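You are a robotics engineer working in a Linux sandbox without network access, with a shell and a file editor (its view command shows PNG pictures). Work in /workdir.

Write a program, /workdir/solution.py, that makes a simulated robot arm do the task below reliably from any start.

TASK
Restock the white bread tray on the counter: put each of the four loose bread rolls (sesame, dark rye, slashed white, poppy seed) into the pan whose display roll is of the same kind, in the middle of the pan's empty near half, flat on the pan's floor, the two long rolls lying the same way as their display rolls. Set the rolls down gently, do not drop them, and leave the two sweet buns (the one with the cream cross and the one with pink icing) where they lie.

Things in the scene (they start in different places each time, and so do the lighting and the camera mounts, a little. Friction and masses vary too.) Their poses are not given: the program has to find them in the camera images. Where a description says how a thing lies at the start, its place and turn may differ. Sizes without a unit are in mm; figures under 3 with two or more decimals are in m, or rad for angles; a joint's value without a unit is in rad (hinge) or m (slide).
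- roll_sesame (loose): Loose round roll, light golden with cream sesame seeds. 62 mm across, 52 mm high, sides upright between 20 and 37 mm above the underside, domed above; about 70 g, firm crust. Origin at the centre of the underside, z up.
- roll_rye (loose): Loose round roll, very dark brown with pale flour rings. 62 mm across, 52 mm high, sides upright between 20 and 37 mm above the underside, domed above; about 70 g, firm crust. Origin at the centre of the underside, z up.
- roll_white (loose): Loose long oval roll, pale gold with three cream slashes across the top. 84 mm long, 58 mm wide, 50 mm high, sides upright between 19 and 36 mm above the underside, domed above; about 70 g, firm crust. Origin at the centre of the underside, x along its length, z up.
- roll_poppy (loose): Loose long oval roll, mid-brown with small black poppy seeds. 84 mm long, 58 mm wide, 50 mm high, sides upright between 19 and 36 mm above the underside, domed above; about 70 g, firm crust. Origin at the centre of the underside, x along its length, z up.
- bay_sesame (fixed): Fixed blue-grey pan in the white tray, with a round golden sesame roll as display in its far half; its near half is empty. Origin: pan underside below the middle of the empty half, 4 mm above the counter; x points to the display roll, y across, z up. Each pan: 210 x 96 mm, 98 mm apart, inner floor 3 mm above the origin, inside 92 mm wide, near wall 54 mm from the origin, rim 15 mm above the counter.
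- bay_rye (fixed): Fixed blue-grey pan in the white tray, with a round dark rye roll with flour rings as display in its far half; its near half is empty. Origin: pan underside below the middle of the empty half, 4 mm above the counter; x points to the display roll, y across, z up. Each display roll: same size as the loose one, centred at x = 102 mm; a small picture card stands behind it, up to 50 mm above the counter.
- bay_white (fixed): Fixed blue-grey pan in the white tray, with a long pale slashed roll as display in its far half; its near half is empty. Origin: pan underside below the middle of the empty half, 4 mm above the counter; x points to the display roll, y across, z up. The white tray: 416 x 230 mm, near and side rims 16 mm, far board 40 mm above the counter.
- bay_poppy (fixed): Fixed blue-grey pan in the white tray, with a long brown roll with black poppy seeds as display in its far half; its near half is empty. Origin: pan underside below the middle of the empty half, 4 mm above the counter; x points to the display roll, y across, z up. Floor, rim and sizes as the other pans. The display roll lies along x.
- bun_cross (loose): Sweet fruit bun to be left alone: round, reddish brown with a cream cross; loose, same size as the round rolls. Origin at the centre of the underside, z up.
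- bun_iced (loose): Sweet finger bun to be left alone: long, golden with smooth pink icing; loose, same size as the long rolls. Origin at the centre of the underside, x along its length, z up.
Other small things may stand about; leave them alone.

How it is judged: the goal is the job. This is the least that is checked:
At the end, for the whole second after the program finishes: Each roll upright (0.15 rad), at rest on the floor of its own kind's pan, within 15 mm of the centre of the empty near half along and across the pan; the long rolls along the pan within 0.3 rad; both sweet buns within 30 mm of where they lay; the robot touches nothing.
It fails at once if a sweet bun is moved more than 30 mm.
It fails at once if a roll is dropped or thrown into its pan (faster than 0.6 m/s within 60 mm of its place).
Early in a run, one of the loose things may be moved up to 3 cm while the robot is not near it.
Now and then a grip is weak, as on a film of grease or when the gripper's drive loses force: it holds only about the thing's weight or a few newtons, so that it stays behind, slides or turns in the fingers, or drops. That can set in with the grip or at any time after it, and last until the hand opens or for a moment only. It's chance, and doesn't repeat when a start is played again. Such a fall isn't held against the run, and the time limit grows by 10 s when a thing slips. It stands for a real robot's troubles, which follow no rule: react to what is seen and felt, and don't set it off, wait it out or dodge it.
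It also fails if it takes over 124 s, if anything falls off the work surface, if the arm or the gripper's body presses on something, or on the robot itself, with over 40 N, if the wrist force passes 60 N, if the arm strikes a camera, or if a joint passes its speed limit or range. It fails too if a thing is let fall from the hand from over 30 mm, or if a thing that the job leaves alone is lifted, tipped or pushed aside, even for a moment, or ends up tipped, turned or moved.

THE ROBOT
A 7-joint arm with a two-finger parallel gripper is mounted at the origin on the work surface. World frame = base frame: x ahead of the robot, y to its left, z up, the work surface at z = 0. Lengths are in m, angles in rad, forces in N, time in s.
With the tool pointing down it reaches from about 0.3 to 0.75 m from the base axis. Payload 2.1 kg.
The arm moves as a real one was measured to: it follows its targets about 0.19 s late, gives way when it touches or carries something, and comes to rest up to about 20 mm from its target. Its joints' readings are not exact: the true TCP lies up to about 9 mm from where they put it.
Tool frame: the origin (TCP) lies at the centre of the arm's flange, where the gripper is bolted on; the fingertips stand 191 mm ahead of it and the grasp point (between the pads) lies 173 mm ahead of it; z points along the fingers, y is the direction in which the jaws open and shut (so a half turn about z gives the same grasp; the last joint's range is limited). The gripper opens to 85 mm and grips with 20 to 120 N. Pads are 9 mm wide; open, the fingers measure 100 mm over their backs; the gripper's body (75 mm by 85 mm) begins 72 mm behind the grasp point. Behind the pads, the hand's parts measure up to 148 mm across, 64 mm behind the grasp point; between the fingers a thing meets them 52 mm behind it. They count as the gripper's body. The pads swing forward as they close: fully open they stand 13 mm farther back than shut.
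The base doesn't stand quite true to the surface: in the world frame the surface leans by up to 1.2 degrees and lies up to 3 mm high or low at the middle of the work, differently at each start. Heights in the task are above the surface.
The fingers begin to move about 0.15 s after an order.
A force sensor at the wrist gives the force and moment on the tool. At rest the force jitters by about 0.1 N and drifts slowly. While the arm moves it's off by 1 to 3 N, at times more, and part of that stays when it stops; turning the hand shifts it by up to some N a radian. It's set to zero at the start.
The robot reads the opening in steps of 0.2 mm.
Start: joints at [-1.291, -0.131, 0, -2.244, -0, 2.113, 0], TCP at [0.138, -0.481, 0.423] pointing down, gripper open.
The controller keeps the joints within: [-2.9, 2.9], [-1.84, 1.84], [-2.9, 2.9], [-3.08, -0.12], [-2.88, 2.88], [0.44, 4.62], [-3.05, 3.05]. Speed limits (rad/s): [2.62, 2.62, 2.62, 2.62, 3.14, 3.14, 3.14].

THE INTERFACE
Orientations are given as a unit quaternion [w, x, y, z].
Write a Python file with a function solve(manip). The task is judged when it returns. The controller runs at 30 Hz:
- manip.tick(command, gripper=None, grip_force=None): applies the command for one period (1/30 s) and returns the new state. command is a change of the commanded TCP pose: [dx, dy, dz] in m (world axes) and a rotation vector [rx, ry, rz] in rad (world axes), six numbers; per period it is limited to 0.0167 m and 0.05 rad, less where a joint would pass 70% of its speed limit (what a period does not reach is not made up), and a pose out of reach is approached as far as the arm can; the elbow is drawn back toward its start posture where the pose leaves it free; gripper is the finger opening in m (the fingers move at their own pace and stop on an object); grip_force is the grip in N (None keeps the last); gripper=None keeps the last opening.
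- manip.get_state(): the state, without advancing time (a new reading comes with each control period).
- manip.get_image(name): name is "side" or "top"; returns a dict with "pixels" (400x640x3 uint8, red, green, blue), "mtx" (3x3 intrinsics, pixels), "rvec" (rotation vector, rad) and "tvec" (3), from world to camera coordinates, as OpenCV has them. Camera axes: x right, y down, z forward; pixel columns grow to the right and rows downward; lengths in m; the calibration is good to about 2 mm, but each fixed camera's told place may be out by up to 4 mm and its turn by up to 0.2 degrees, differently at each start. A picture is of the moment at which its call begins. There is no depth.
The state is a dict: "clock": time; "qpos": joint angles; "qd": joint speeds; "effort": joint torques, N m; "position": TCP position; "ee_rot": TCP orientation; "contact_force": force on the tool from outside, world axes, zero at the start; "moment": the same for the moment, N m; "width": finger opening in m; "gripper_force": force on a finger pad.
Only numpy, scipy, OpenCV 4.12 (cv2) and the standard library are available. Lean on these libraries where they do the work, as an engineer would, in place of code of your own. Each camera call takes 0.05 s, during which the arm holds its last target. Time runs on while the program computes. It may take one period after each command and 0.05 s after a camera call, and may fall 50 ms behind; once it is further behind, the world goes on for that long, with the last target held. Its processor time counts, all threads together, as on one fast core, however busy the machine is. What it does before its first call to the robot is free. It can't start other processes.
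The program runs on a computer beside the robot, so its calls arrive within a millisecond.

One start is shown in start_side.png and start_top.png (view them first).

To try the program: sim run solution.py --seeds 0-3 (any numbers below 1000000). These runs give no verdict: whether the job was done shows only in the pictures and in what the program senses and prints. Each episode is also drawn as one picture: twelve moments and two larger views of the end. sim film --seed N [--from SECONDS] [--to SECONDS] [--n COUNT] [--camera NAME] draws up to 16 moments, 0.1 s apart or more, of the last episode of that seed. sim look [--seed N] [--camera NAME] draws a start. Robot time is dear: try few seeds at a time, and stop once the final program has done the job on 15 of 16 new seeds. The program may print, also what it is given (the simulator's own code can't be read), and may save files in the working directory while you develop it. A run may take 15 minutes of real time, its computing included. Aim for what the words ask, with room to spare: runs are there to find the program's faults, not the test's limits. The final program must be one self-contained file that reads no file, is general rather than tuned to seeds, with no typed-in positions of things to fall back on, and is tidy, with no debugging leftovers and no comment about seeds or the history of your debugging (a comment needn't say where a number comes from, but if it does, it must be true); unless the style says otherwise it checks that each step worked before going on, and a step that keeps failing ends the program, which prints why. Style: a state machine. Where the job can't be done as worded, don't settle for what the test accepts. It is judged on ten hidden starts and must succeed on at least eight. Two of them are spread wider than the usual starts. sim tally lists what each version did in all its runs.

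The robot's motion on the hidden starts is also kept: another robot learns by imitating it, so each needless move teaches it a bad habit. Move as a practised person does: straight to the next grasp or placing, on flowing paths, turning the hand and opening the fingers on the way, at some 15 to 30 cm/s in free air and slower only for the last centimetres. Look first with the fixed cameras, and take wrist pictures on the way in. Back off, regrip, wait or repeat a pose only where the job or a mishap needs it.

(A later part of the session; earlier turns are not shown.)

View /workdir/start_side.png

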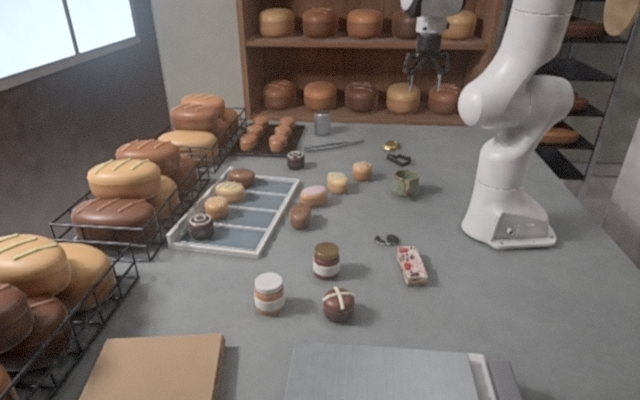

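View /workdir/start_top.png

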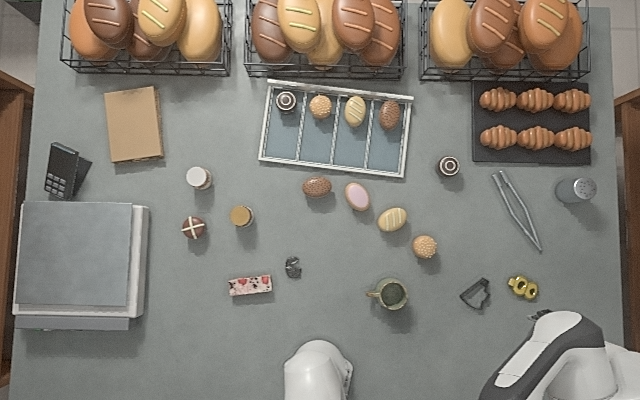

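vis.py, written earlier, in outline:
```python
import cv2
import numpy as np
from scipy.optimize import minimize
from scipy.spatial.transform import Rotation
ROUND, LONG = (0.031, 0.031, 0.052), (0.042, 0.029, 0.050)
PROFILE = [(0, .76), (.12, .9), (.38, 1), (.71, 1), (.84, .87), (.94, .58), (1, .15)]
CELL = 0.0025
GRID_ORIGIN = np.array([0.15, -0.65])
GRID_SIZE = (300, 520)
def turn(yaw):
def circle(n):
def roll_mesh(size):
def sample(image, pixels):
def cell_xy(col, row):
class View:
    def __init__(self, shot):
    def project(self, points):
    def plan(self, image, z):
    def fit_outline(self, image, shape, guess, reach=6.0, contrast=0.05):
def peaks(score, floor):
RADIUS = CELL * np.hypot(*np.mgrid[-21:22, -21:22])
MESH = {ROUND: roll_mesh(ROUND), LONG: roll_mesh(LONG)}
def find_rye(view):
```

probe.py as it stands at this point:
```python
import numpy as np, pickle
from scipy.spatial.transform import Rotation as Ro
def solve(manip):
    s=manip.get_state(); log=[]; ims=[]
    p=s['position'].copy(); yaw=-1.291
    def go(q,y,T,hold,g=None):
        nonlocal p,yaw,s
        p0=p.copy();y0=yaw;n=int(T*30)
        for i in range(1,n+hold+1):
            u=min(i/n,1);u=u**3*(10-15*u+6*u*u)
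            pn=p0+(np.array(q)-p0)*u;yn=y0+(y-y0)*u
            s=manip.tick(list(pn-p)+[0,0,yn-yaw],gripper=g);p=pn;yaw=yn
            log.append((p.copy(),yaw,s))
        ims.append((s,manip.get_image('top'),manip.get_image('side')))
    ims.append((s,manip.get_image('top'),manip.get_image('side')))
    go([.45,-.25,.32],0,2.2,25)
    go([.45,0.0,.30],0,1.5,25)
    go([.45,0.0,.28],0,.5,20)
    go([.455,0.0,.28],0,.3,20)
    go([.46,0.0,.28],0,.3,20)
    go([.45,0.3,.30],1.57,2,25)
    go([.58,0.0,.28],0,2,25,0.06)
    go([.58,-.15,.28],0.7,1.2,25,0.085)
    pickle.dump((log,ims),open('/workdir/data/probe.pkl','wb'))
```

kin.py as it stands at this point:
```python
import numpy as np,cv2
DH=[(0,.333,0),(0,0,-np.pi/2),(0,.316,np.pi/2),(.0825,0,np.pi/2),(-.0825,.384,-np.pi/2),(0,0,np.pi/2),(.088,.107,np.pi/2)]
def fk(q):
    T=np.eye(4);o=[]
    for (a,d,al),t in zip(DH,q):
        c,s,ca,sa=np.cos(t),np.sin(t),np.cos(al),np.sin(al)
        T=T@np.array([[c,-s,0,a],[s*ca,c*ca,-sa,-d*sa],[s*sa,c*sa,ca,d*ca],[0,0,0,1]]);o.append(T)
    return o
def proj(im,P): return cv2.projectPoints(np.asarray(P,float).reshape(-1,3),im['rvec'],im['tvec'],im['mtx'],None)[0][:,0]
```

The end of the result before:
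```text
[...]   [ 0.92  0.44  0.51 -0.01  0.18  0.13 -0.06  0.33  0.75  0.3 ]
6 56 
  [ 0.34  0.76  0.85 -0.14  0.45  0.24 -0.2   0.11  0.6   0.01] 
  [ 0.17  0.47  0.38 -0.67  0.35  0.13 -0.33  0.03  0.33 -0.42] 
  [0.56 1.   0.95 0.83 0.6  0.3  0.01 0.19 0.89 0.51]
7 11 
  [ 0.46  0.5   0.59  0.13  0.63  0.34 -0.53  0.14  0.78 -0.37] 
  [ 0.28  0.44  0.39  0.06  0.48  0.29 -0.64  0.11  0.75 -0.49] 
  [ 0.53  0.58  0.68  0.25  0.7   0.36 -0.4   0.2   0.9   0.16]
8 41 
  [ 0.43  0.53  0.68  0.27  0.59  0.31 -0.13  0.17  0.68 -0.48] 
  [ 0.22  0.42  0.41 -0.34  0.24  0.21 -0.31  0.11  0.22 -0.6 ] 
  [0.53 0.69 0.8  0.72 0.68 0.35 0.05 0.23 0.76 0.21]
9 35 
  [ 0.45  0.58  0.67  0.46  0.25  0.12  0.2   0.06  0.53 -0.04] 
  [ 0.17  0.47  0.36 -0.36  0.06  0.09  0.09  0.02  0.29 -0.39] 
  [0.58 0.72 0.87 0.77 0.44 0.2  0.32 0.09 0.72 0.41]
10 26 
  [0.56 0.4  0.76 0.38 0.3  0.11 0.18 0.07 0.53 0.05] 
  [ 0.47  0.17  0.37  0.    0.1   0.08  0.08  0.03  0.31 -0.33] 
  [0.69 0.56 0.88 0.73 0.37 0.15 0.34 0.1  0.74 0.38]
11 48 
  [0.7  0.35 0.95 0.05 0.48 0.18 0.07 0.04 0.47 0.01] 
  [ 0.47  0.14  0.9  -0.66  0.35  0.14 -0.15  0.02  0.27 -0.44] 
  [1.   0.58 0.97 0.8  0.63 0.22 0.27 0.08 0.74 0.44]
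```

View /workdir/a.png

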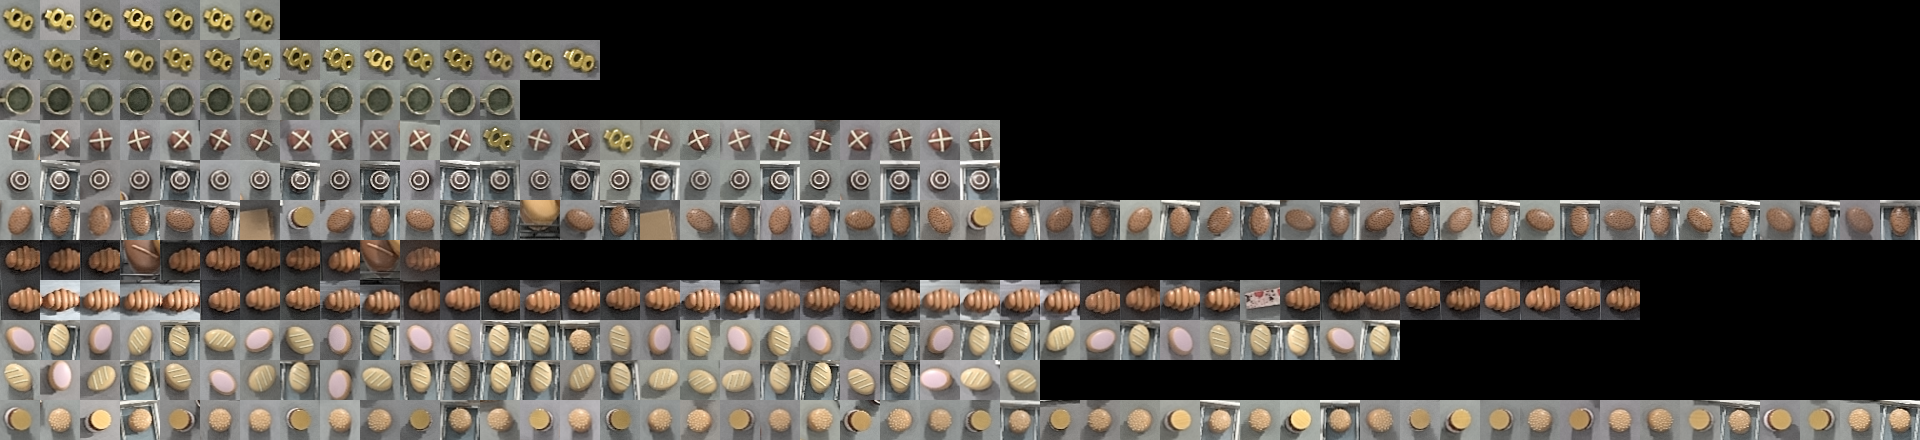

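```bash
cd /workdir; python3 - <<'E'
import pickle,time
from vis import *
rows=[]
for k in (0,6,12):
    sh=pickle.load(open(f'data/s{k}.pkl','rb'))['top'];v=View(sh);r=[];r2=[]
    for x in find_warm(v):
        p=x[0]
        if max(x[1:3])<.42 or not(.28<p[0]<.76 and -.44<p[1]<.47):continue
        m=MESH[LONG]@turn(p[2]).T if len(p)==3 else MESH[ROUND]
        px=v.project(m+[p[0],p[1],0]);c=px.mean(0)
        M=np.array([[4.5,0,95-4.5*c[0]],[0,4.5,95-4.5*c[1]]])
        for im,o in((sh['pixels'][:,:,::-1],r),(cv2.cvtColor(np.clip(v.warm*300+60,0,255).astype('u1'),8),r2)):
            a=cv2.warpAffine(im,M,(190,190),flags=cv2.INTER_CUBIC)
            cv2.polylines(a,[cv2.convexHull(((px@M[:,:2].T+M[:,2])*16).astype('i4'))],True,(0,255,0),1,cv2.LINE_AA,4)
            cv2.putText(a,'%.2f %.2f'%x[1:3],(2,14),0,.5,(0,0,255));o.append(a)
    for o in(r,r2):rows.append(np.hstack((o+[o[0]*0]*10)[:10]))
cv2.imwrite('a.png',np.vstack(rows))
E
```

View /workdir/a.png

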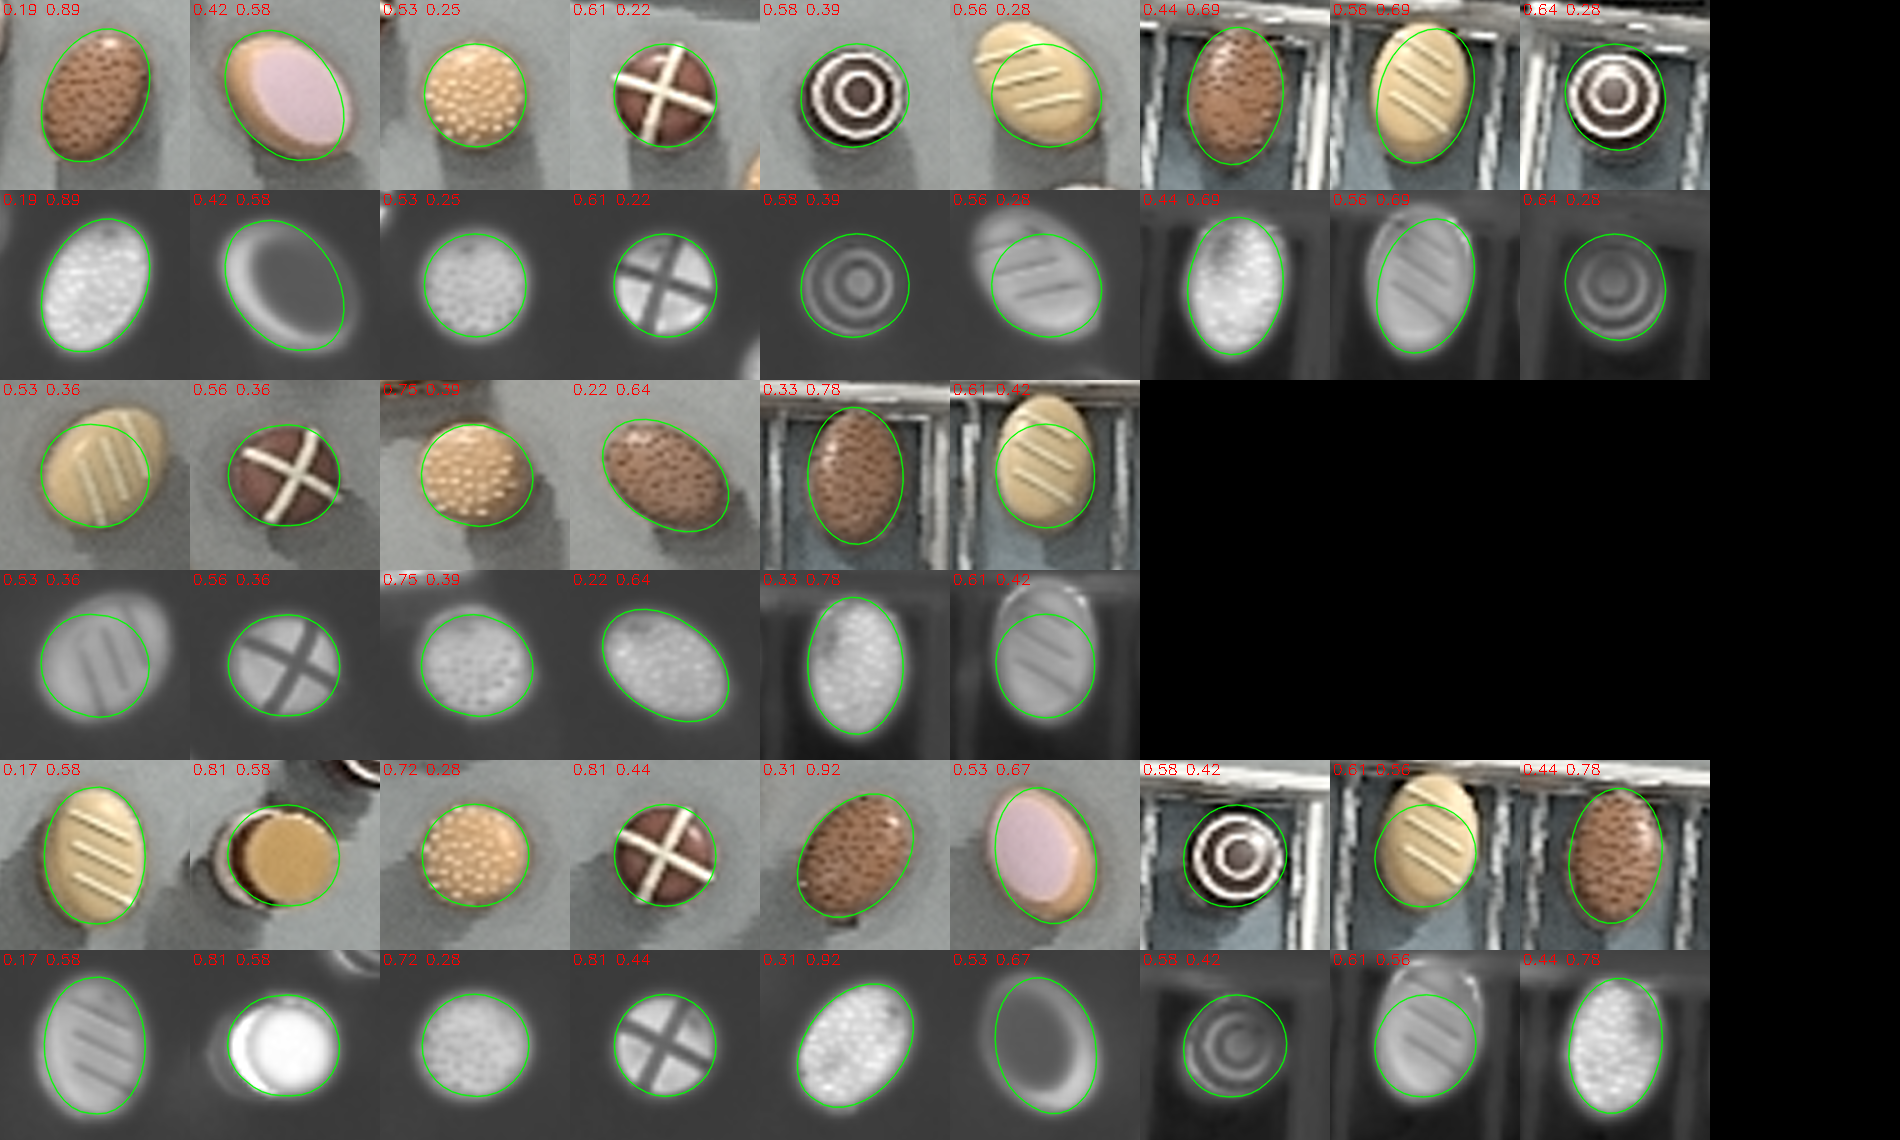

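```bash
cd /workdir; cat > vis.py <<'E'
from dataclasses import dataclass

import cv2
import numpy as np
from scipy.optimize import linear_sum_assignment, minimize
from scipy.spatial.transform import Rotation

ROUND, LONG = (0.031, 0.031, 0.052), (0.042, 0.029, 0.050)
PROFILE = [(0, .76), (.12, .9), (.38, 1), (.71, 1), (.84, .87), (.94, .58), (1, .15)]
CELL = 0.0025
GRID_ORIGIN = np.array([0.1, -0.7])
GRID_SIZE = (300, 560)

def turn(yaw):
    c, s = np.cos(yaw), np.sin(yaw)
    return np.array([[c, -s, 0], [s, c, 0], [0, 0, 1]])

def circle(n):
    a = np.linspace(0, 2 * np.pi, n, endpoint=False)
    return np.c_[np.cos(a), np.sin(a)]

def at_height(xy, z):
    return np.concatenate([xy, np.broadcast_to(z, xy.shape[:-1])[..., None]], -1)

def disc(radius, step):
    n = int(radius / step)
    xy = step * np.mgrid[-n:n + 1, -n:n + 1].reshape(2, -1).T
    return xy[np.hypot(*xy.T) <= radius]

def roll_mesh(size):
    return np.vstack([at_height(circle(32) * size[:2] * s, h * size[2]) for h, s in PROFILE])

def sample(image, pixels):
    uv = np.asarray(pixels, np.float32)
    return cv2.remap(image, uv.reshape(-1, uv.shape[-2], 2), None, cv2.INTER_LINEAR,
                     borderMode=cv2.BORDER_REPLICATE).reshape(uv.shape[:-1])

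def cell_xy(col, row):
    return GRID_ORIGIN + CELL * np.stack([row, col], -1)

NORMALS=circle(32)
class View:
    def __init__(self, shot):
        self.mtx = np.asarray(shot["mtx"])
        self.rot = cv2.Rodrigues(np.asarray(shot["rvec"], float))[0]
        self.shift = np.ravel(shot["tvec"])
        r, g, b = cv2.split(cv2.log(cv2.GaussianBlur(shot["pixels"].astype(np.float32), (3, 3), 0.5) + 10))
        spots = self.project(np.mgrid[0.25:0.65:20j, -0.45:0.45:40j, 0:0:1j].reshape(3, -1).T)
        self.warm, self.red, self.light = (m - np.median(sample(m, spots)) for m in (r - b, r - g, (r + g + b) / 3))
        self.grain = np.abs(self.light - cv2.GaussianBlur(self.light, (0, 0), 1.2))

    def project(self, points):
        p = (points @ self.rot.T + self.shift) @ self.mtx.T
        return p[..., :2] / p[..., 2:]

    def read(self, image, xy, z):
        return sample(image, self.project(at_height(xy, z)))

    def plan(self, image, z):
        to_world = np.array([[0, CELL, GRID_ORIGIN[0]], [CELL, 0, GRID_ORIGIN[1]], [0, 0, z]])
        h = self.mtx @ (self.rot @ to_world + np.outer(self.shift, [0, 0, 1]))
        return cv2.warpPerspective(image, h, GRID_SIZE[::-1], flags=cv2.INTER_LINEAR | cv2.WARP_INVERSE_MAP)

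    def fit_outline(self, image, shape, guess, spans=(3.0, 2.0), contrast=0.05):
        x = np.array(guess, float)
        for span in spans:
            px = self.project(shape(x))
            rim = np.argmax(px @ NORMALS.T, axis=0)
            slope = np.stack([np.sum((self.project(shape(x + 1e-4 * d)[rim]) - px[rim]) * NORMALS, 1) / 1e-4
                              for d in np.eye(len(x))] + [np.ones(len(rim))], 1)
            steps = np.arange(-span - 1, span + 1.01, 0.25)
            cut = sample(image, px[rim, None] + steps[:, None] * NORMALS[:, None])
            fall = cut[:, :-8] - cut[:, 8:]
            peak = fall.max(1)
            w = np.maximum(fall - 0.7 * peak[:, None], 0) + 1e-9
            offset = w @ steps[4:-4] / w.sum(1)
            seen = peak > contrast
            miss = offset / span
            for _ in range(3):
                weighted = slope.T * (seen / (1 + (miss / 0.7) ** 2))
                step = np.linalg.solve(weighted @ slope + np.eye(len(x) + 1), weighted @ offset)
                miss = offset - slope @ step
            x += step[:-1]
        return x, np.mean(seen & (np.abs(miss) < 0.8)), step[-1]

def peaks(score, floor):
    rows, cols = np.nonzero((score >= cv2.dilate(score, np.ones((17, 17)))) & (score > floor))
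    return cell_xy(cols, rows), score[rows, cols]

RADIUS = CELL * np.hypot(*np.mgrid[-21:22, -21:22])
MESH = {ROUND: roll_mesh(ROUND), LONG: roll_mesh(LONG)}
WINDOW = disc(0.05, 0.003); TOP = disc(0.019, 0.002)

def find_warm(view):
    crust = np.clip(view.warm / 0.3, 0, 1)
    plan = view.plan(crust, 0.027)
    inner, outer = RADIUS < 0.031, (RADIUS > 0.044) & (RADIUS < 0.052)
    score = cv2.filter2D(plan, -1, inner / inner.sum() - outer / outer.sum())
    out = []
    for xy, sc in zip(*peaks(cv2.GaussianBlur(score,(0,0),3), 0.3)):
        if np.hypot(*xy)>.85: continue
        for _ in range(2):
            w = view.read(crust, xy + WINDOW, 0.027) > 0.55
            xy = xy + WINDOW[w].mean(0)
        spread, axes = np.linalg.eigh(np.cov(WINDOW[w].T))
        half = 2 * np.sqrt(spread)
        yaw = np.arctan2(axes[1, 1], axes[0, 1])
        m = MESH[LONG if half[1] > 1.2 * half[0] else ROUND]
        x, q, bleed = view.fit_outline(view.warm, lambda x: m @ turn(x[2]).T + [x[0], x[1], 0], [*xy, yaw])
        f = [view.read(m, x[:2] + TOP, 0.047) for m in (view.warm, view.red, view.light, view.grain)]
        out.append((x, q, bleed, sc, half[1]/half[0], np.array([v.mean() for v in f])))
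    return out
E
python3 - <<'E'
import pickle,time
from vis import *
np.set_printoptions(precision=3,suppress=True,linewidth=200)
A=[];C=[]
for k in range(24):
    sh=pickle.load(open(f'data/s{k}.pkl','rb'))['top']
    t=time.time();v=View(sh);t1=time.time();o=find_warm(v);t2=time.time()
    if k<3:print(k,len(o),'%.3f %.3f'%(t1-t,t2-t1))
    for x in o:
            A.append(np.r_[x[1:5],x[5],x[0][:2]]);p=v.project(np.r_[x[0][:2],.03]);C.append(cv2.getRectSubPix(sh['pixels'],(38,38),tuple(p)))
A=np.array(A);F=np.c_[A[:,4:8]*[1.5,3,.7,6],(A[:,3]>1.2)*.3,A[:,0]*.3]
from scipy.cluster.hierarchy import fclusterdata
lab=fclusterdata(F,14,'maxclust',method='ward');rows=[]
for l in np.unique(lab):
    a=A[lab==l];print(l,len(a),'\n ',a.mean(0),'\n ',a.min(0),'\n ',a.max(0))
    c=[C[i] for i in np.nonzero(lab==l)[0]][:52];rows.append(np.hstack(c+[np.zeros_like(c[0])]*(52-len(c))))
cv2.imwrite('a.png',np.vstack(rows)[:,:,::-1])
E
```

View /workdir/a.png

```text
0 17 0.024 0.133
1 20 0.019 0.146
2 18 0.015 0.135
1 24 
  [ 0.793 -0.738  0.747  1.479  0.751  0.145 -0.426  0.186  0.229 -0.557] 
  [ 0.625 -1.141  0.732  1.438  0.577  0.116 -0.558  0.135  0.224 -0.566] 
  [ 0.906 -0.332  0.76   1.546  0.815  0.171 -0.273  0.251  0.234 -0.549]
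2 24 
  [ 0.879 -0.5    0.665  1.059  0.297  0.175 -0.144  0.167  0.427  0.033] 
  [ 0.781 -0.96   0.621  1.007  0.246  0.135 -0.212  0.141  0.328 -0.394] 
  [ 0.938 -0.214  0.698  1.143  0.33   0.21  -0.018  0.181  0.587  0.399]
3 35 
  [ 0.495 -0.552  0.368  1.32   0.152  0.097 -0.265  0.24   0.545 -0.012] 
  [ 0.125 -1.38   0.3    1.062  0.098  0.063 -0.423  0.185  0.313 -0.445] 
  [ 0.844  0.68   0.496  1.604  0.206  0.132 -0.093  0.304  0.746  0.402]
4 13 
  [ 0.507  0.135  0.364  1.407  0.148 -0.03  -0.678  0.034  0.202 -0.194] 
  [ 0.312 -0.248  0.326  1.231  0.136 -0.05  -0.754  0.029  0.198 -0.2  ] 
  [ 0.625  0.41   0.411  1.646  0.167 -0.004 -0.55   0.041  0.208 -0.181]
5 24 
  [ 0.477 -0.492  0.432  2.146  0.263  0.235  0.064  0.07   0.216  0.21 ] 
  [ 0.312 -0.77   0.392  1.829  0.235  0.195  0.013  0.06   0.212  0.204] 
  [ 0.594 -0.057  0.47   2.801  0.285  0.28   0.153  0.081  0.224  0.214]
6 26 
  [ 0.355 -0.191  0.352  2.743  0.185  0.147  0.037  0.113  0.242  0.17 ] 
  [ 0.25  -1.207  0.313  2.316  0.136  0.068 -0.044  0.07   0.216 -0.334] 
  [0.469 0.19  0.397 3.221 0.217 0.179 0.142 0.14  0.544 0.333]
7 16 
  [ 0.783  0.384  0.368  1.872  0.096  0.129  0.27   0.006  0.444 -0.023] 
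  [ 0.594 -1.434  0.309  1.147  0.06   0.098  0.219  0.004  0.36  -0.386] 
  [1.    1.148 0.421 2.382 0.121 0.146 0.345 0.017 0.56  0.405]
8 48 
  [0.974 1.026 0.697 1.435 0.324 0.106 0.17  0.047 0.567 0.005] 
  [ 0.844  0.505  0.644  1.217  0.284  0.079 -0.007  0.022  0.287 -0.373] 
  [1.    1.389 0.746 1.615 0.359 0.13  0.249 0.062 0.756 0.389]
9 24 
  [ 0.708  0.55   0.606  1.302  0.612  0.319 -0.108  0.058  0.649 -0.49 ] 
  [ 0.562  0.081  0.484  1.191  0.518  0.258 -0.194  0.047  0.641 -0.503] 
  [ 0.844  0.967  0.677  1.561  0.68   0.349  0.031  0.094  0.659 -0.48 ]
10 48 
  [ 0.913 -0.225  0.743  1.459  0.449  0.254 -0.199  0.054  0.581  0.006] 
  [ 0.719 -0.75   0.705  1.296  0.352  0.205 -0.332  0.034  0.33  -0.422] 
  [ 1.     0.354  0.776  1.604  0.534  0.296 -0.022  0.065  0.754  0.442]
11 41 
  [ 0.713 -0.071  0.623  1.103  0.582  0.208 -0.106  0.014  0.626 -0.027] 
  [ 0.281 -0.969  0.302  1.007  0.515  0.141 -0.357  0.006  0.271 -0.384] 
  [1.    0.999 0.809 1.193 0.652 0.274 0.268 0.027 0.886 0.382]
12 48 
  [ 0.377  0.454  0.413  1.048  0.378  0.168 -0.012  0.006  0.592  0.528] 
  [ 0.219 -0.007  0.345  1.011  0.315  0.136 -0.108  0.003  0.579  0.48 ] 
  [0.469 1.07  0.427 1.079 0.418 0.19  0.191 0.01  0.605 0.574]
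13 41 
  [0.94  0.599 0.793 1.107 0.428 0.189 0.117 0.036 0.557 0.039] 
  [ 0.719 -0.155  0.748  1.016  0.378  0.158 -0.014  0.026  0.329 -0.439] 
  [1.    1.216 0.818 1.191 0.468 0.218 0.233 0.049 0.748 0.444]
14 10 
  [ 0.588 -0.429  0.719  1.243  0.467  0.191  0.115  0.029  0.67  -0.104] 
  [ 0.375 -0.815  0.348  1.206  0.358  0.165 -0.125  0.007  0.347 -0.394] 
  [0.812 0.394 0.784 1.36  0.632 0.227 0.201 0.041 0.882 0.123]
```

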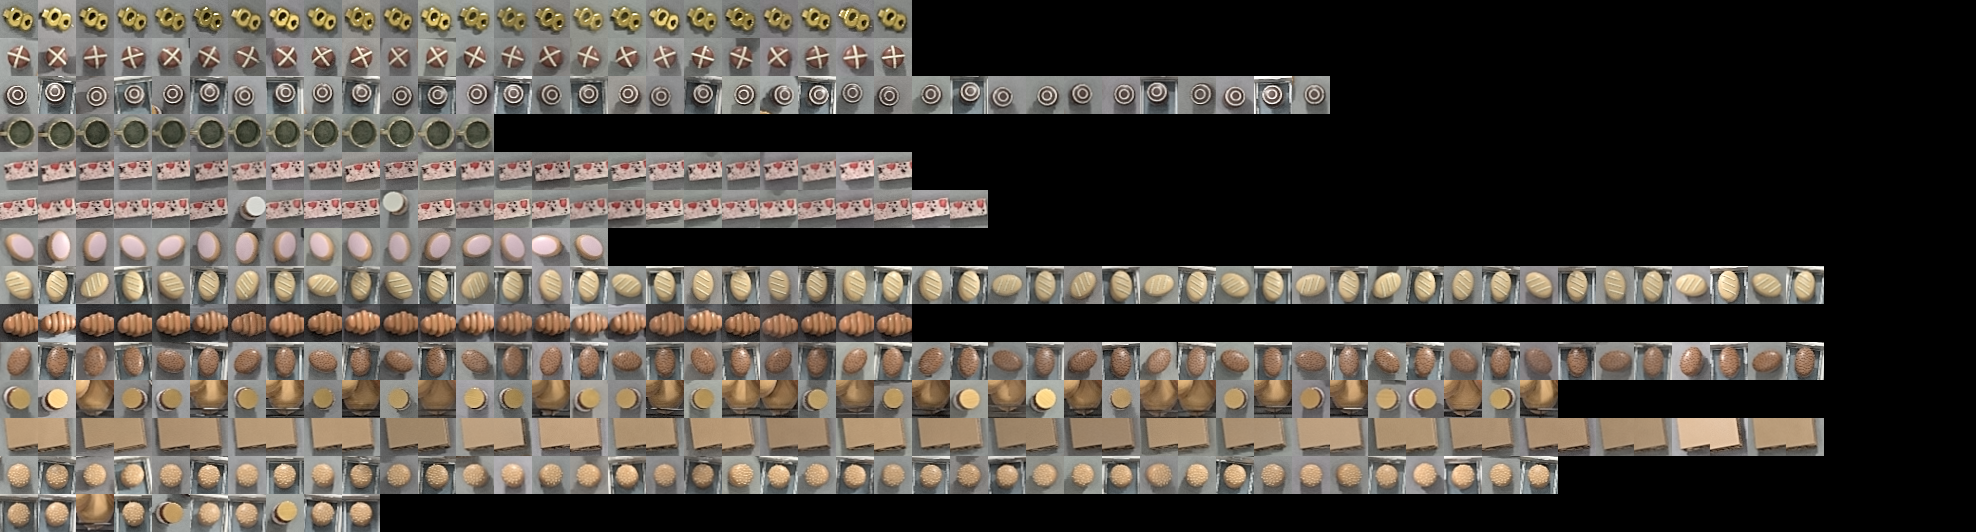

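```bash
cd /workdir; cat > arm.py <<'E'
import numpy as np
from scipy.spatial.transform import Rotation
DT=1/30; LAG=0.18; GRASP_DEPTH=0.173
def attitude(pose):
    return Rotation.from_euler("xyz", [np.pi, pose[4], pose[3]])
def shorten(v, limit):
    return v * min(1.0, limit / (np.linalg.norm(v) + 1e-12))
class Stroke:
    def __init__(self, delta, speed, ramp=0.45):
        self.delta = np.asarray(delta, float)
        cruise = max(np.linalg.norm(self.delta[:3]) / speed, np.abs(self.delta[3:]).max() / 1.2, 0.02)
        self.ramp = min(ramp, np.sqrt(ramp * cruise))
        self.length = max(cruise, self.ramp) + self.ramp
        self.start = 0.0
    def at(self, t):
        def run_up(u):
            v = np.clip(u, 0, self.ramp)
            return (v - self.ramp / np.pi * np.sin(np.pi * v / self.ramp)) / 2 + np.maximum(u - self.ramp, 0)
        cruise = self.length - self.ramp
        u = np.clip(t - self.start, 0, self.length)
        return np.multiply.outer((run_up(u) - run_up(u - cruise)) / cruise, self.delta)
class Arm:
    def __init__(self, manip):
        self.manip=manip; self.state=manip.get_state(); self.sense()
        self.origin=np.r_[self.point, self.rot.as_euler("xyz")[2],0]
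        self.sent_tcp,self.sent_rot=self.state['position'].copy(),self.rot
        self.strokes=[]; self.trim=np.zeros(6); self.error=np.zeros(6); self.opening=.085
    def sense(self):
        self.rot=Rotation.from_quat(self.state['ee_rot'],scalar_first=True)
        self.point=self.state['position']+self.rot.apply([0,0,GRASP_DEPTH]); self.now=self.state['clock']
    def planned(self,t): return self.origin+sum(s.at(t) for s in self.strokes)
    def tick(self):
        now=self.manip.get_state()['clock']
        want=self.planned(now+DT)
        rot=Rotation.from_rotvec(self.fix[3:] if hasattr(self,'fix') else np.zeros(3))*attitude(want)
        tcp=want[:3]+getattr(self,'fix',np.zeros(6))[:3]-rot.apply([0,0,GRASP_DEPTH])
        move=shorten(tcp-self.sent_tcp,.0166); twist=shorten((rot*self.sent_rot.inv()).as_rotvec(),.0499)
        self.sent_tcp=self.sent_tcp+move; self.sent_rot=Rotation.from_rotvec(twist)*self.sent_rot
        before=self.now
        self.state=self.manip.tick(np.r_[move,twist],self.opening,30); self.sense()
        due=self.planned(self.now-LAG)
        error=np.r_[due[:3]-self.point,(attitude(due)*self.rot.inv()).as_rotvec()]
        self.trim+=3.0*error*DT
        self.fix=self.trim+.5*error+.04*(error-self.error)/(self.now-before)
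        self.error=error
E
(cat arm.py; cat <<'E'
import pickle
def solve(manip):
    ims=[];log=[]
    def snap(n):
        s=manip.get_state();ims.append((n,s,manip.get_image(n)))
    snap('top');snap('side')
    a=Arm(manip)
    for g in ([.42,-.3,.13,-1.3,0],[.58,0.0,.125,0,0],[.42,.33,.125,1.2,0]):
        st=Stroke(np.array(g)-a.planned(1e9),.26);st.start=a.now;a.strokes.append(st);k=0
        while a.now<st.start+st.length+.5:
            a.tick();k+=1;log.append((a.now,a.planned(a.now-LAG),a.error.copy(),a.state))
            if k%24==0:snap('top')
            if k%24==12:snap('side')
        snap('top');snap('side')
    i=0
    while True:
        try:
            f=open('/workdir/data/pr_%d.pkl'%i,'xb'); break
        except FileExistsError: i+=1
    pickle.dump((log,ims),f); f.close();print('file',i)
E
) > probe.py; sim run probe.py --seeds 2-3; python3 - <<'E'
import pickle,numpy as np
np.set_printoptions(precision=1,suppress=True,linewidth=200)
log,ims=pickle.load(open('data/pr_0.pkl','rb'))
for t,p,e,s in log[::3]: print('%.2f'%t,p[:3]*1e3,e[:3]*1e3,np.degrees(e[3:]),s['contact_force'])
print([(n,s['clock']) for n,s,_ in ims])
E
```

```text
seed 2: ran (8.47 s)
  peaks (forces smoothed over 0.04 s; joint_speed as a share of its limit): {'wrist_N': 1.77, 'joint_speed': 0.21}
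  printed:
    file 1
seed 3: ran (8.47 s)
  peaks (forces smoothed over 0.04 s; joint_speed as a share of its limit): {'wrist_N': 1.76, 'joint_speed': 0.21}
  printed:
    file 0
seed 2 drawn, picture: /workdir/pics/film_29_2.png
seed 3 drawn, picture: /workdir/pics/film_29_3.png
2 run
0.13 [ 137.9 -479.9  247.9] [-0. -0.  0.] [-0.2 -0.1 -0. ] [-0.1 -0.  -0. ]
0.23 [ 137.9 -479.9  247.9] [-0.1 -0.  -0. ] [-0.2 -0.1 -0. ] [ 0.  -0.1  0. ]
0.33 [ 138.  -479.9  247.8] [ 0.2 -0.2  0.2] [-0.2 -0.1 -0. ] [-0.3 -0.1  0.3]
0.43 [ 140.7 -478.1  246.7] [1.7 0.3 0.4] [-0.3 -0.1 -0.2] [-1.  -0.1  0. ]
0.58 [ 156.6 -468.   240. ] [4.9 4.1 0.2] [-0.3 -0.2 -0.6] [-1.9  0.4  0.8]
0.68 [ 174.8 -456.4  232.4] [ 6.2  6.8 -0.3] [-0.3 -0.3 -0.6] [-1.8 -0.4  0.7]
0.78 [ 195.4 -443.2  223.8] [2.  6.1 0.7] [-0.3 -0.2 -0.6] [-1.3 -0.8 -1.6]
0.88 [ 216.1 -430.1  215.2] [-4.1  1.7  2.5] [-0.3 -0.3 -0.7] [ 1.1  1.5 -0.4]
1.03 [ 247.1 -410.3  202.2] [-4.5 -2.3  2.2] [-0.1 -0.3 -0.6] [ 0.3  1.3 -1.6]
1.13 [ 267.8 -397.1  193.6] [ 1.9 -0.6 -0.9] [ 0.1 -0.3 -0.4] [-1.  -0.  -0.7]
1.23 [ 288.4 -383.9  185. ] [ 5.   0.3 -3.9] [ 0.4 -0.1 -0.1] [-1.8 -0.1  0.9]
1.33 [ 309.1 -370.7  176.3] [ 2.5 -2.2 -4.7] [ 0.6  0.  -0.1] [-0.1 -0.6  0.9]
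1.48 [ 340.1 -350.9  163.4] [ 0.1 -6.6 -1.8] [ 0.3  0.2 -0.1] [ 1.6  0.1 -0.9]
1.58 [ 360.8 -337.8  154.7] [ 4.8 -6.5  0.2] [-0.1  0.3  0.1] [-1.9 -0.8  0.3]
1.68 [ 381.4 -324.6  146.1] [ 7.4 -3.8 -0.2] [-0.   0.3  0.3] [ 0.6 -0.2  0.5]
1.78 [ 400.  -312.7  138.3] [ 4.7 -3.2 -1.2] [0.1 0.2 0.2] [ 0.8  0.1 -0.4]
1.93 [ 416.7 -302.1  131.4] [-1.7 -5.6  1. ] [-0.3  0.2  0. ] [ 1.4 -0.2 -0.4]
2.03 [ 419.8 -300.1  130.1] [-3.7 -5.3  3.4] [-0.4  0.1  0. ] [ 0.3  0.6 -0.6]
2.13 [ 420. -300.  130.] [-3.4 -2.5  3.9] [-0.4  0.1  0.2] [-0.2 -0.3 -0.2]
2.23 [ 420. -300.  130.] [-2.3  1.2  3. ] [-0.3  0.1  0.5] [-0.  -0.4  0.2]
2.38 [ 420. -300.  130.] [-2.4  2.   2.7] [-0.2  0.1  0.6] [-0.4  0.2 -0.1]
2.58 [ 420. -300.  130.] [-3.5  0.3  2.8] [-0.1  0.1  0.3] [-0.  -0.2 -0.4]
2.68 [ 420.3 -299.4  130. ] [-3.5  0.4  2.9] [-0.1  0.1  0.4] [-0.5 -0.6 -0.7]
2.78 [ 423.  -294.4  129.9] [-3.3  1.9  2.8] [-0.1  0.   0.8] [-0.7 -1.9 -0.2]
2.88 [ 429.6 -282.1  129.7] [-3.5  4.5  2.4] [-0.   0.   1.1] [-1.2 -1.7 -0.8]
3.03 [ 445.9 -251.5  129.2] [-4.8  6.4  1.1] [-0.   0.1  1.7] [-0.3 -0.5 -0.8]
3.13 [ 458.1 -228.5  128.8] [-4.4  5.6  0.3] [-0.1  0.1  2.6] [-1.5 -0.3 -0.2]
3.23 [ 470.4 -205.6  128.4] [-4.7  0.6 -0.2] [-0.1  0.1  1.4] [ 0.1 -1.1 -0.4]
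3.33 [ 482.6 -182.6  128. ] [-3.5 -3.7 -0.8] [-0.   0.1  0.5] [ 0.7 -1.1 -0.4]
3.48 [ 500.9 -148.2  127.5] [ 3.5 -3.  -1.7] [0.3 0.1 0.6] [-0.5  2.1  0.5]
3.58 [ 513.2 -125.3  127.1] [ 9.   1.9 -2.8] [0.6 0.2 1.3] [-3.3 -0.7  0.1]
3.68 [ 525.4 -102.4  126.7] [ 7.4  2.2 -4.6] [0.8 0.6 0.2] [-1.   0.1  1.2]
3.78 [537.6 -79.4 126.3] [ 4.  -1.5 -4.9] [ 0.6  0.9 -0.2] [-0.   0.4  1.1]
3.93 [556.  -45.  125.8] [ 3.4 -2.4 -2. ] [0.2 0.5 0. ] [-0.2  2.6  1.2]
4.03 [567.2 -24.  125.4] [ 4.1  1.4 -0.1] [0.1 0.4 0.6] [-0.7 -0.9 -0.3]
4.13 [575.2  -9.  125.1] [2.  0.7 0.5] [-0.1  0.3  0. ] [-0.3  0.6 -0.9]
4.23 [579.1  -1.6 125. ] [-1.  -4.   0.8] [-0.4  0.2 -0.3] [-0.   1.5 -0.6]
4.38 [580.   0. 125.] [-3.2 -5.   1.4] [-0.3  0.  -1. ] [-1.7  0.2 -0.1]
4.48 [580.   0. 125.] [-3.2 -0.7  1.8] [-0.2  0.  -0.9] [-1.6  0.4  0.1]
4.58 [580.   0. 125.] [-3.   2.6  2.4] [ 0.  -0.1 -0.7] [-1.6 -0.2  0.1]
4.68 [580.   0. 125.] [-2.9  2.7  3. ] [ 0.2 -0.1 -0.8] [-1.5  0.1  0. ]
4.88 [580.   0. 125.] [-2.9  0.6  3.6] [ 0.5 -0.2 -1.1] [-1.7  0.3  0. ]
4.98 [579.2   1.6 125. ] [-3.5  0.3  3.8] [ 0.4 -0.2 -0.9] [-1.9 -0.4 -0.6]
5.08 [575.6   9.  125. ] [-6.8  1.5  3.2] [ 0.1 -0.2 -0.6] [-0.5 -2.  -0. ]
5.18 [568.3  24.2 125. ] [-9.5  3.4  2.7] [-0.  -0.4 -0.1] [-1.1 -2.4  0.2]
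5.33 [552.2  57.3 125. ] [-7.7  2.9  1.6] [-0.  -1.   1.1] [-0.8 -0.4  0.1]
5.43 [540.9  80.7 125. ] [-5.4  0.4 -0.3] [ 0.  -1.1  0.9] [-0.9 -0.3  1.3]
5.53 [529.5 104.1 125. ] [-2.2 -4.3 -1.6] [-0.  -0.9  0.1] [-1.8  0.5 -0.3]
5.63 [518.2 127.5 125. ] [ 1.3 -5.2 -1.8] [ 0.1 -0.7  0. ] [-2.   0.1  0.5]
5.78 [501.2 162.6 125. ] [ 2.6  0.2 -1.5] [ 0.3 -0.4  0.6] [-2.2 -1.7 -0.3]
5.88 [489.8 186.  125. ] [ 1.2  4.2 -1.2] [ 0.3 -0.3  0.5] [-3.4  0.1  0.2]
5.98 [478.5 209.4 125. ] [ 1.5  1.5 -0.8] [ 0.2 -0.2 -0. ] [-2.6 -0.7 -0.1]
6.08 [467.1 232.8 125. ] [ 3.3 -2.5 -0.6] [ 0.1 -0.2 -0.1] [-2.2 -1.2 -1.3]
6.23 [450.1 267.9 125. ] [ 4.4 -1.  -1.1] [-0.  -0.2  0.5] [-3.5 -0.9 -0.2]
6.33 [438.9 291.1 125. ] [ 4.3  3.9 -1.4] [-0.1 -0.1  0.7] [-2.5 -1.  -1.5]
6.43 [429.2 311.  125. ] [ 6.8  4.5 -2.2] [-0.2 -0.   0.5] [-2.  -0.9 -1.3]
6.53 [422.9 324.  125. ] [ 9.   1.2 -3.8] [-0.2  0.3  0.2] [-4.1 -0.1 -0.2]
6.68 [420.  329.9 125. ] [ 8.6 -3.4 -4.1] [-0.4  0.5 -0.5] [-3.1  0.1  0.1]
6.78 [420. 330. 125.] [ 5.  -1.4 -2.5] [-0.4  0.3 -0.6] [-1.7 -0.9 -0.3]
6.88 [420. 330. 125.] [ 1.   2.3 -0.6] [-0.3  0.2 -0.4] [-1.9 -1.8 -0.8]
6.98 [420. 330. 125.] [-0.9  3.   0.6] [-0.2  0.2 -0.3] [-1.9 -1.4 -0.4]
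[('top', 0.0), ('side', 0.05), ('side', 0.5), ('top', 0.95), ('side', 1.4), ('top', 1.85), ('side', 2.3), ('top', 2.4167), ('side', 2.4667), ('side', 2.9167), ('top', 3.3667), ('side', 3.8167), ('top', 4.2667), ('top', 4.6833), ('side', 4.7333), ('side', 5.1833), ('top', 5.6333), ('side', 6.0833), ('top', 6.5333), ('side', 6.9833), ('top', 7.0667), ('side', 7.1167)]
```

```bash
cd /workdir; cat > fr.py <<'E'
import pickle,numpy as np
from kin import *
from scipy.spatial.transform import Rotation as Ro
from scipy.optimize import least_squares
np.set_printoptions(precision=4,suppress=True,linewidth=200)
log,ims=pickle.load(open('data/probe.pkl','rb'))
t=np.array([s['clock'] for _,_,s in log]);P=np.array([np.r_[p,y] for p,y,_ in log]);Q=np.array([s['qpos'] for *_,s in log]);QD=np.array([s['qd'] for *_,s in log])
def jac(q):
    F=fk(q);return np.array([np.r_[np.cross(T[:3,2],F[-1][:3,3]-T[:3,3]),T[:3,2]] for T in F]).T
J=np.array([jac(q) for q in Q]);X=np.array([s['position'] for *_,s in log]);R=Ro.from_quat([s['ee_rot'] for *_,s in log],scalar_first=True)
mv=np.abs(QD).max(1)>.03
V=np.einsum('nij,nj->ni',J,QD);A=np.gradient(V,t,axis=0)
Kq=np.diag([40,30,50,25,35,25,10.]);Kx=np.diag([750,750,750,15,15,15.])
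for mode in ('none','diag','droid'):
  def res(x):
    d=np.array([np.interp(t-x[0],t,P[:,i]) for i in range(4)]).T
    e=np.c_[d[:,:3]-X,(Ro.from_euler('xz',np.c_[np.full(len(t),np.pi),d[:,3]])*R.inv()).as_rotvec()]
    s=np.tanh(QD/.01)*x[1:8]+QD*x[8:15]
    if mode=='droid': s=np.linalg.solve(Kq+J.transpose(0,2,1)@Kx@J,s[...,None])[...,0]
    if mode=='none': s=s*0
    r=e-np.einsum('nij,nj->ni',J,s)-A*x[15]*[1,1,1,0,0,0]
    return np.r_[(r*[1,1,1,.17,.17,.05])[mv].ravel(),x[8:15]*(.1 if mode=='diag' else .001)]
  r=least_squares(res,np.r_[.18,np.zeros(15)]);print(mode,r.x,r.fun[:-7].reshape(-1,6).std(0)*1e3)
E
python3 fr.py
cat > capfit.py <<'E'
import pickle,glob
from vis import *
from kin import fk
from scipy.optimize import least_squares
np.set_printoptions(precision=4,suppress=True,linewidth=200)
rows=[]
for f in sorted(glob.glob('data/pr_*.pkl')):
    r=[]
    for n,s,sh in pickle.load(open(f,'rb'))[1]:
        if n!='top' or s['clock']<1.2:continue
        v=View(sh);F=fk(s['qpos']);T=F[5].copy()
        # link-6 frame: x outwards, y up the tool axis, z along joint 6
        ring=np.c_[.086+.032*circle(48)[:,0],.072-.003*circle(48)[:,0],.032*circle(48)[:,1]]@T[:3,:3].T+T[:3,3]
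        x,q,b=v.fit_outline(-v.light,lambda x:ring+[x[0],x[1],0],[0,0],(7,3,2),.15)
        print(f,'%.2f'%s['clock'],s['position'],x*1e3,q,b)
        px=v.project(ring+[*x,0]);c=px.mean(0);M=np.array([[4,0,110-4*c[0]],[0,4,110-4*c[1]]])
        a=cv2.warpAffine(sh['pixels'][:,:,::-1],M,(220,220),flags=cv2.INTER_CUBIC)
        cv2.polylines(a,[((px@M[:,:2].T+M[:,2])*16).astype('i4')],True,(0,255,0),1,cv2.LINE_AA,4);r.append(a)
    rows.append(np.hstack(r[:8]))
cv2.imwrite('a.png',np.vstack(rows))
E
python3 capfit.py
```

View /workdir/a.png

```text
none [0.1905 0.     0.     0.     0.     0.     0.     0.     0.     0.     0.     0.     0.     0.     0.     0.0028] [5.0265 2.7436 1.9946 1.3535 2.1784 1.1856]
diag [0.1671 0.0005 0.0051 0.0003 0.0101 0.0113 0.0167 0.0266 0.0197 0.087  0.0067 0.0727 0.0053 0.1097 0.017  0.0029] [3.251  1.9851 2.7685 1.2933 1.7405 0.5944]
droid [ 0.1621  1.386   0.646   0.9586  1.9552  1.1063  0.637   0.6802  4.4621  5.1546  5.9922  4.1645 -0.5341 -1.41    0.4326  0.0037] [2.6053 1.6317 1.5973 1.2118 1.6032 0.7002]
data/pr_0.pkl 1.85 [ 0.4073 -0.3025  0.3082] [ 0.6561 -1.8602] 0.875 0.3152255459334372
data/pr_0.pkl 2.42 [ 0.4223 -0.3022  0.3003] [ 0.7384 -1.9404] 0.9375 0.35985029481477426
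data/pr_0.pkl 3.37 [ 0.4887 -0.1707  0.3019] [ 0.9163 -1.9679] 0.9375 0.36752484699056065
data/pr_0.pkl 4.27 [0.581  0.0035 0.297 ] [ 0.868  -1.8981] 0.875 0.26344215619754
data/pr_0.pkl 4.68 [ 0.5832 -0.0021  0.295 ] [ 0.8102 -2.1441] 0.90625 0.17473416550735793
data/pr_0.pkl 5.63 [0.519  0.1331 0.2998] [ 1.4376 -2.3802] 1.0 0.34959089168437385
data/pr_0.pkl 6.53 [0.413  0.3223 0.3018] [ 1.6763 -2.6033] 0.96875 0.31038513193874867
data/pr_0.pkl 7.07 [0.4204 0.3279 0.2971] [ 1.6798 -2.7172] 0.875 0.23502584955908445
data/pr_1.pkl 1.85 [ 0.4073 -0.3025  0.3082] [ 3.4619 -0.3193] 0.84375 0.3439357046997413
data/pr_1.pkl 2.42 [ 0.4223 -0.3021  0.3003] [ 3.9174 -0.2611] 0.875 0.37891363237309256
data/pr_1.pkl 3.37 [ 0.4887 -0.1706  0.3019] [ 3.9246 -1.0833] 1.0 0.4151293463395531
data/pr_1.pkl 4.27 [0.5811 0.0035 0.2971] [ 4.0724 -0.2315] 0.9375 0.3238035962505238
data/pr_1.pkl 4.68 [ 0.5832 -0.0021  0.295 ] [ 4.2855 -0.1631] 0.84375 0.39301919266712965
data/pr_1.pkl 5.63 [0.519  0.1331 0.2998] [ 5.4127 -1.3005] 1.0 0.3711913388787172
data/pr_1.pkl 6.53 [0.413  0.3222 0.3017] [ 5.203  -0.6933] 0.96875 0.4670824153136732
data/pr_1.pkl 7.07 [0.4203 0.3279 0.2972] [ 5.0798 -0.5019] 0.9375 0.4290609151852971
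```

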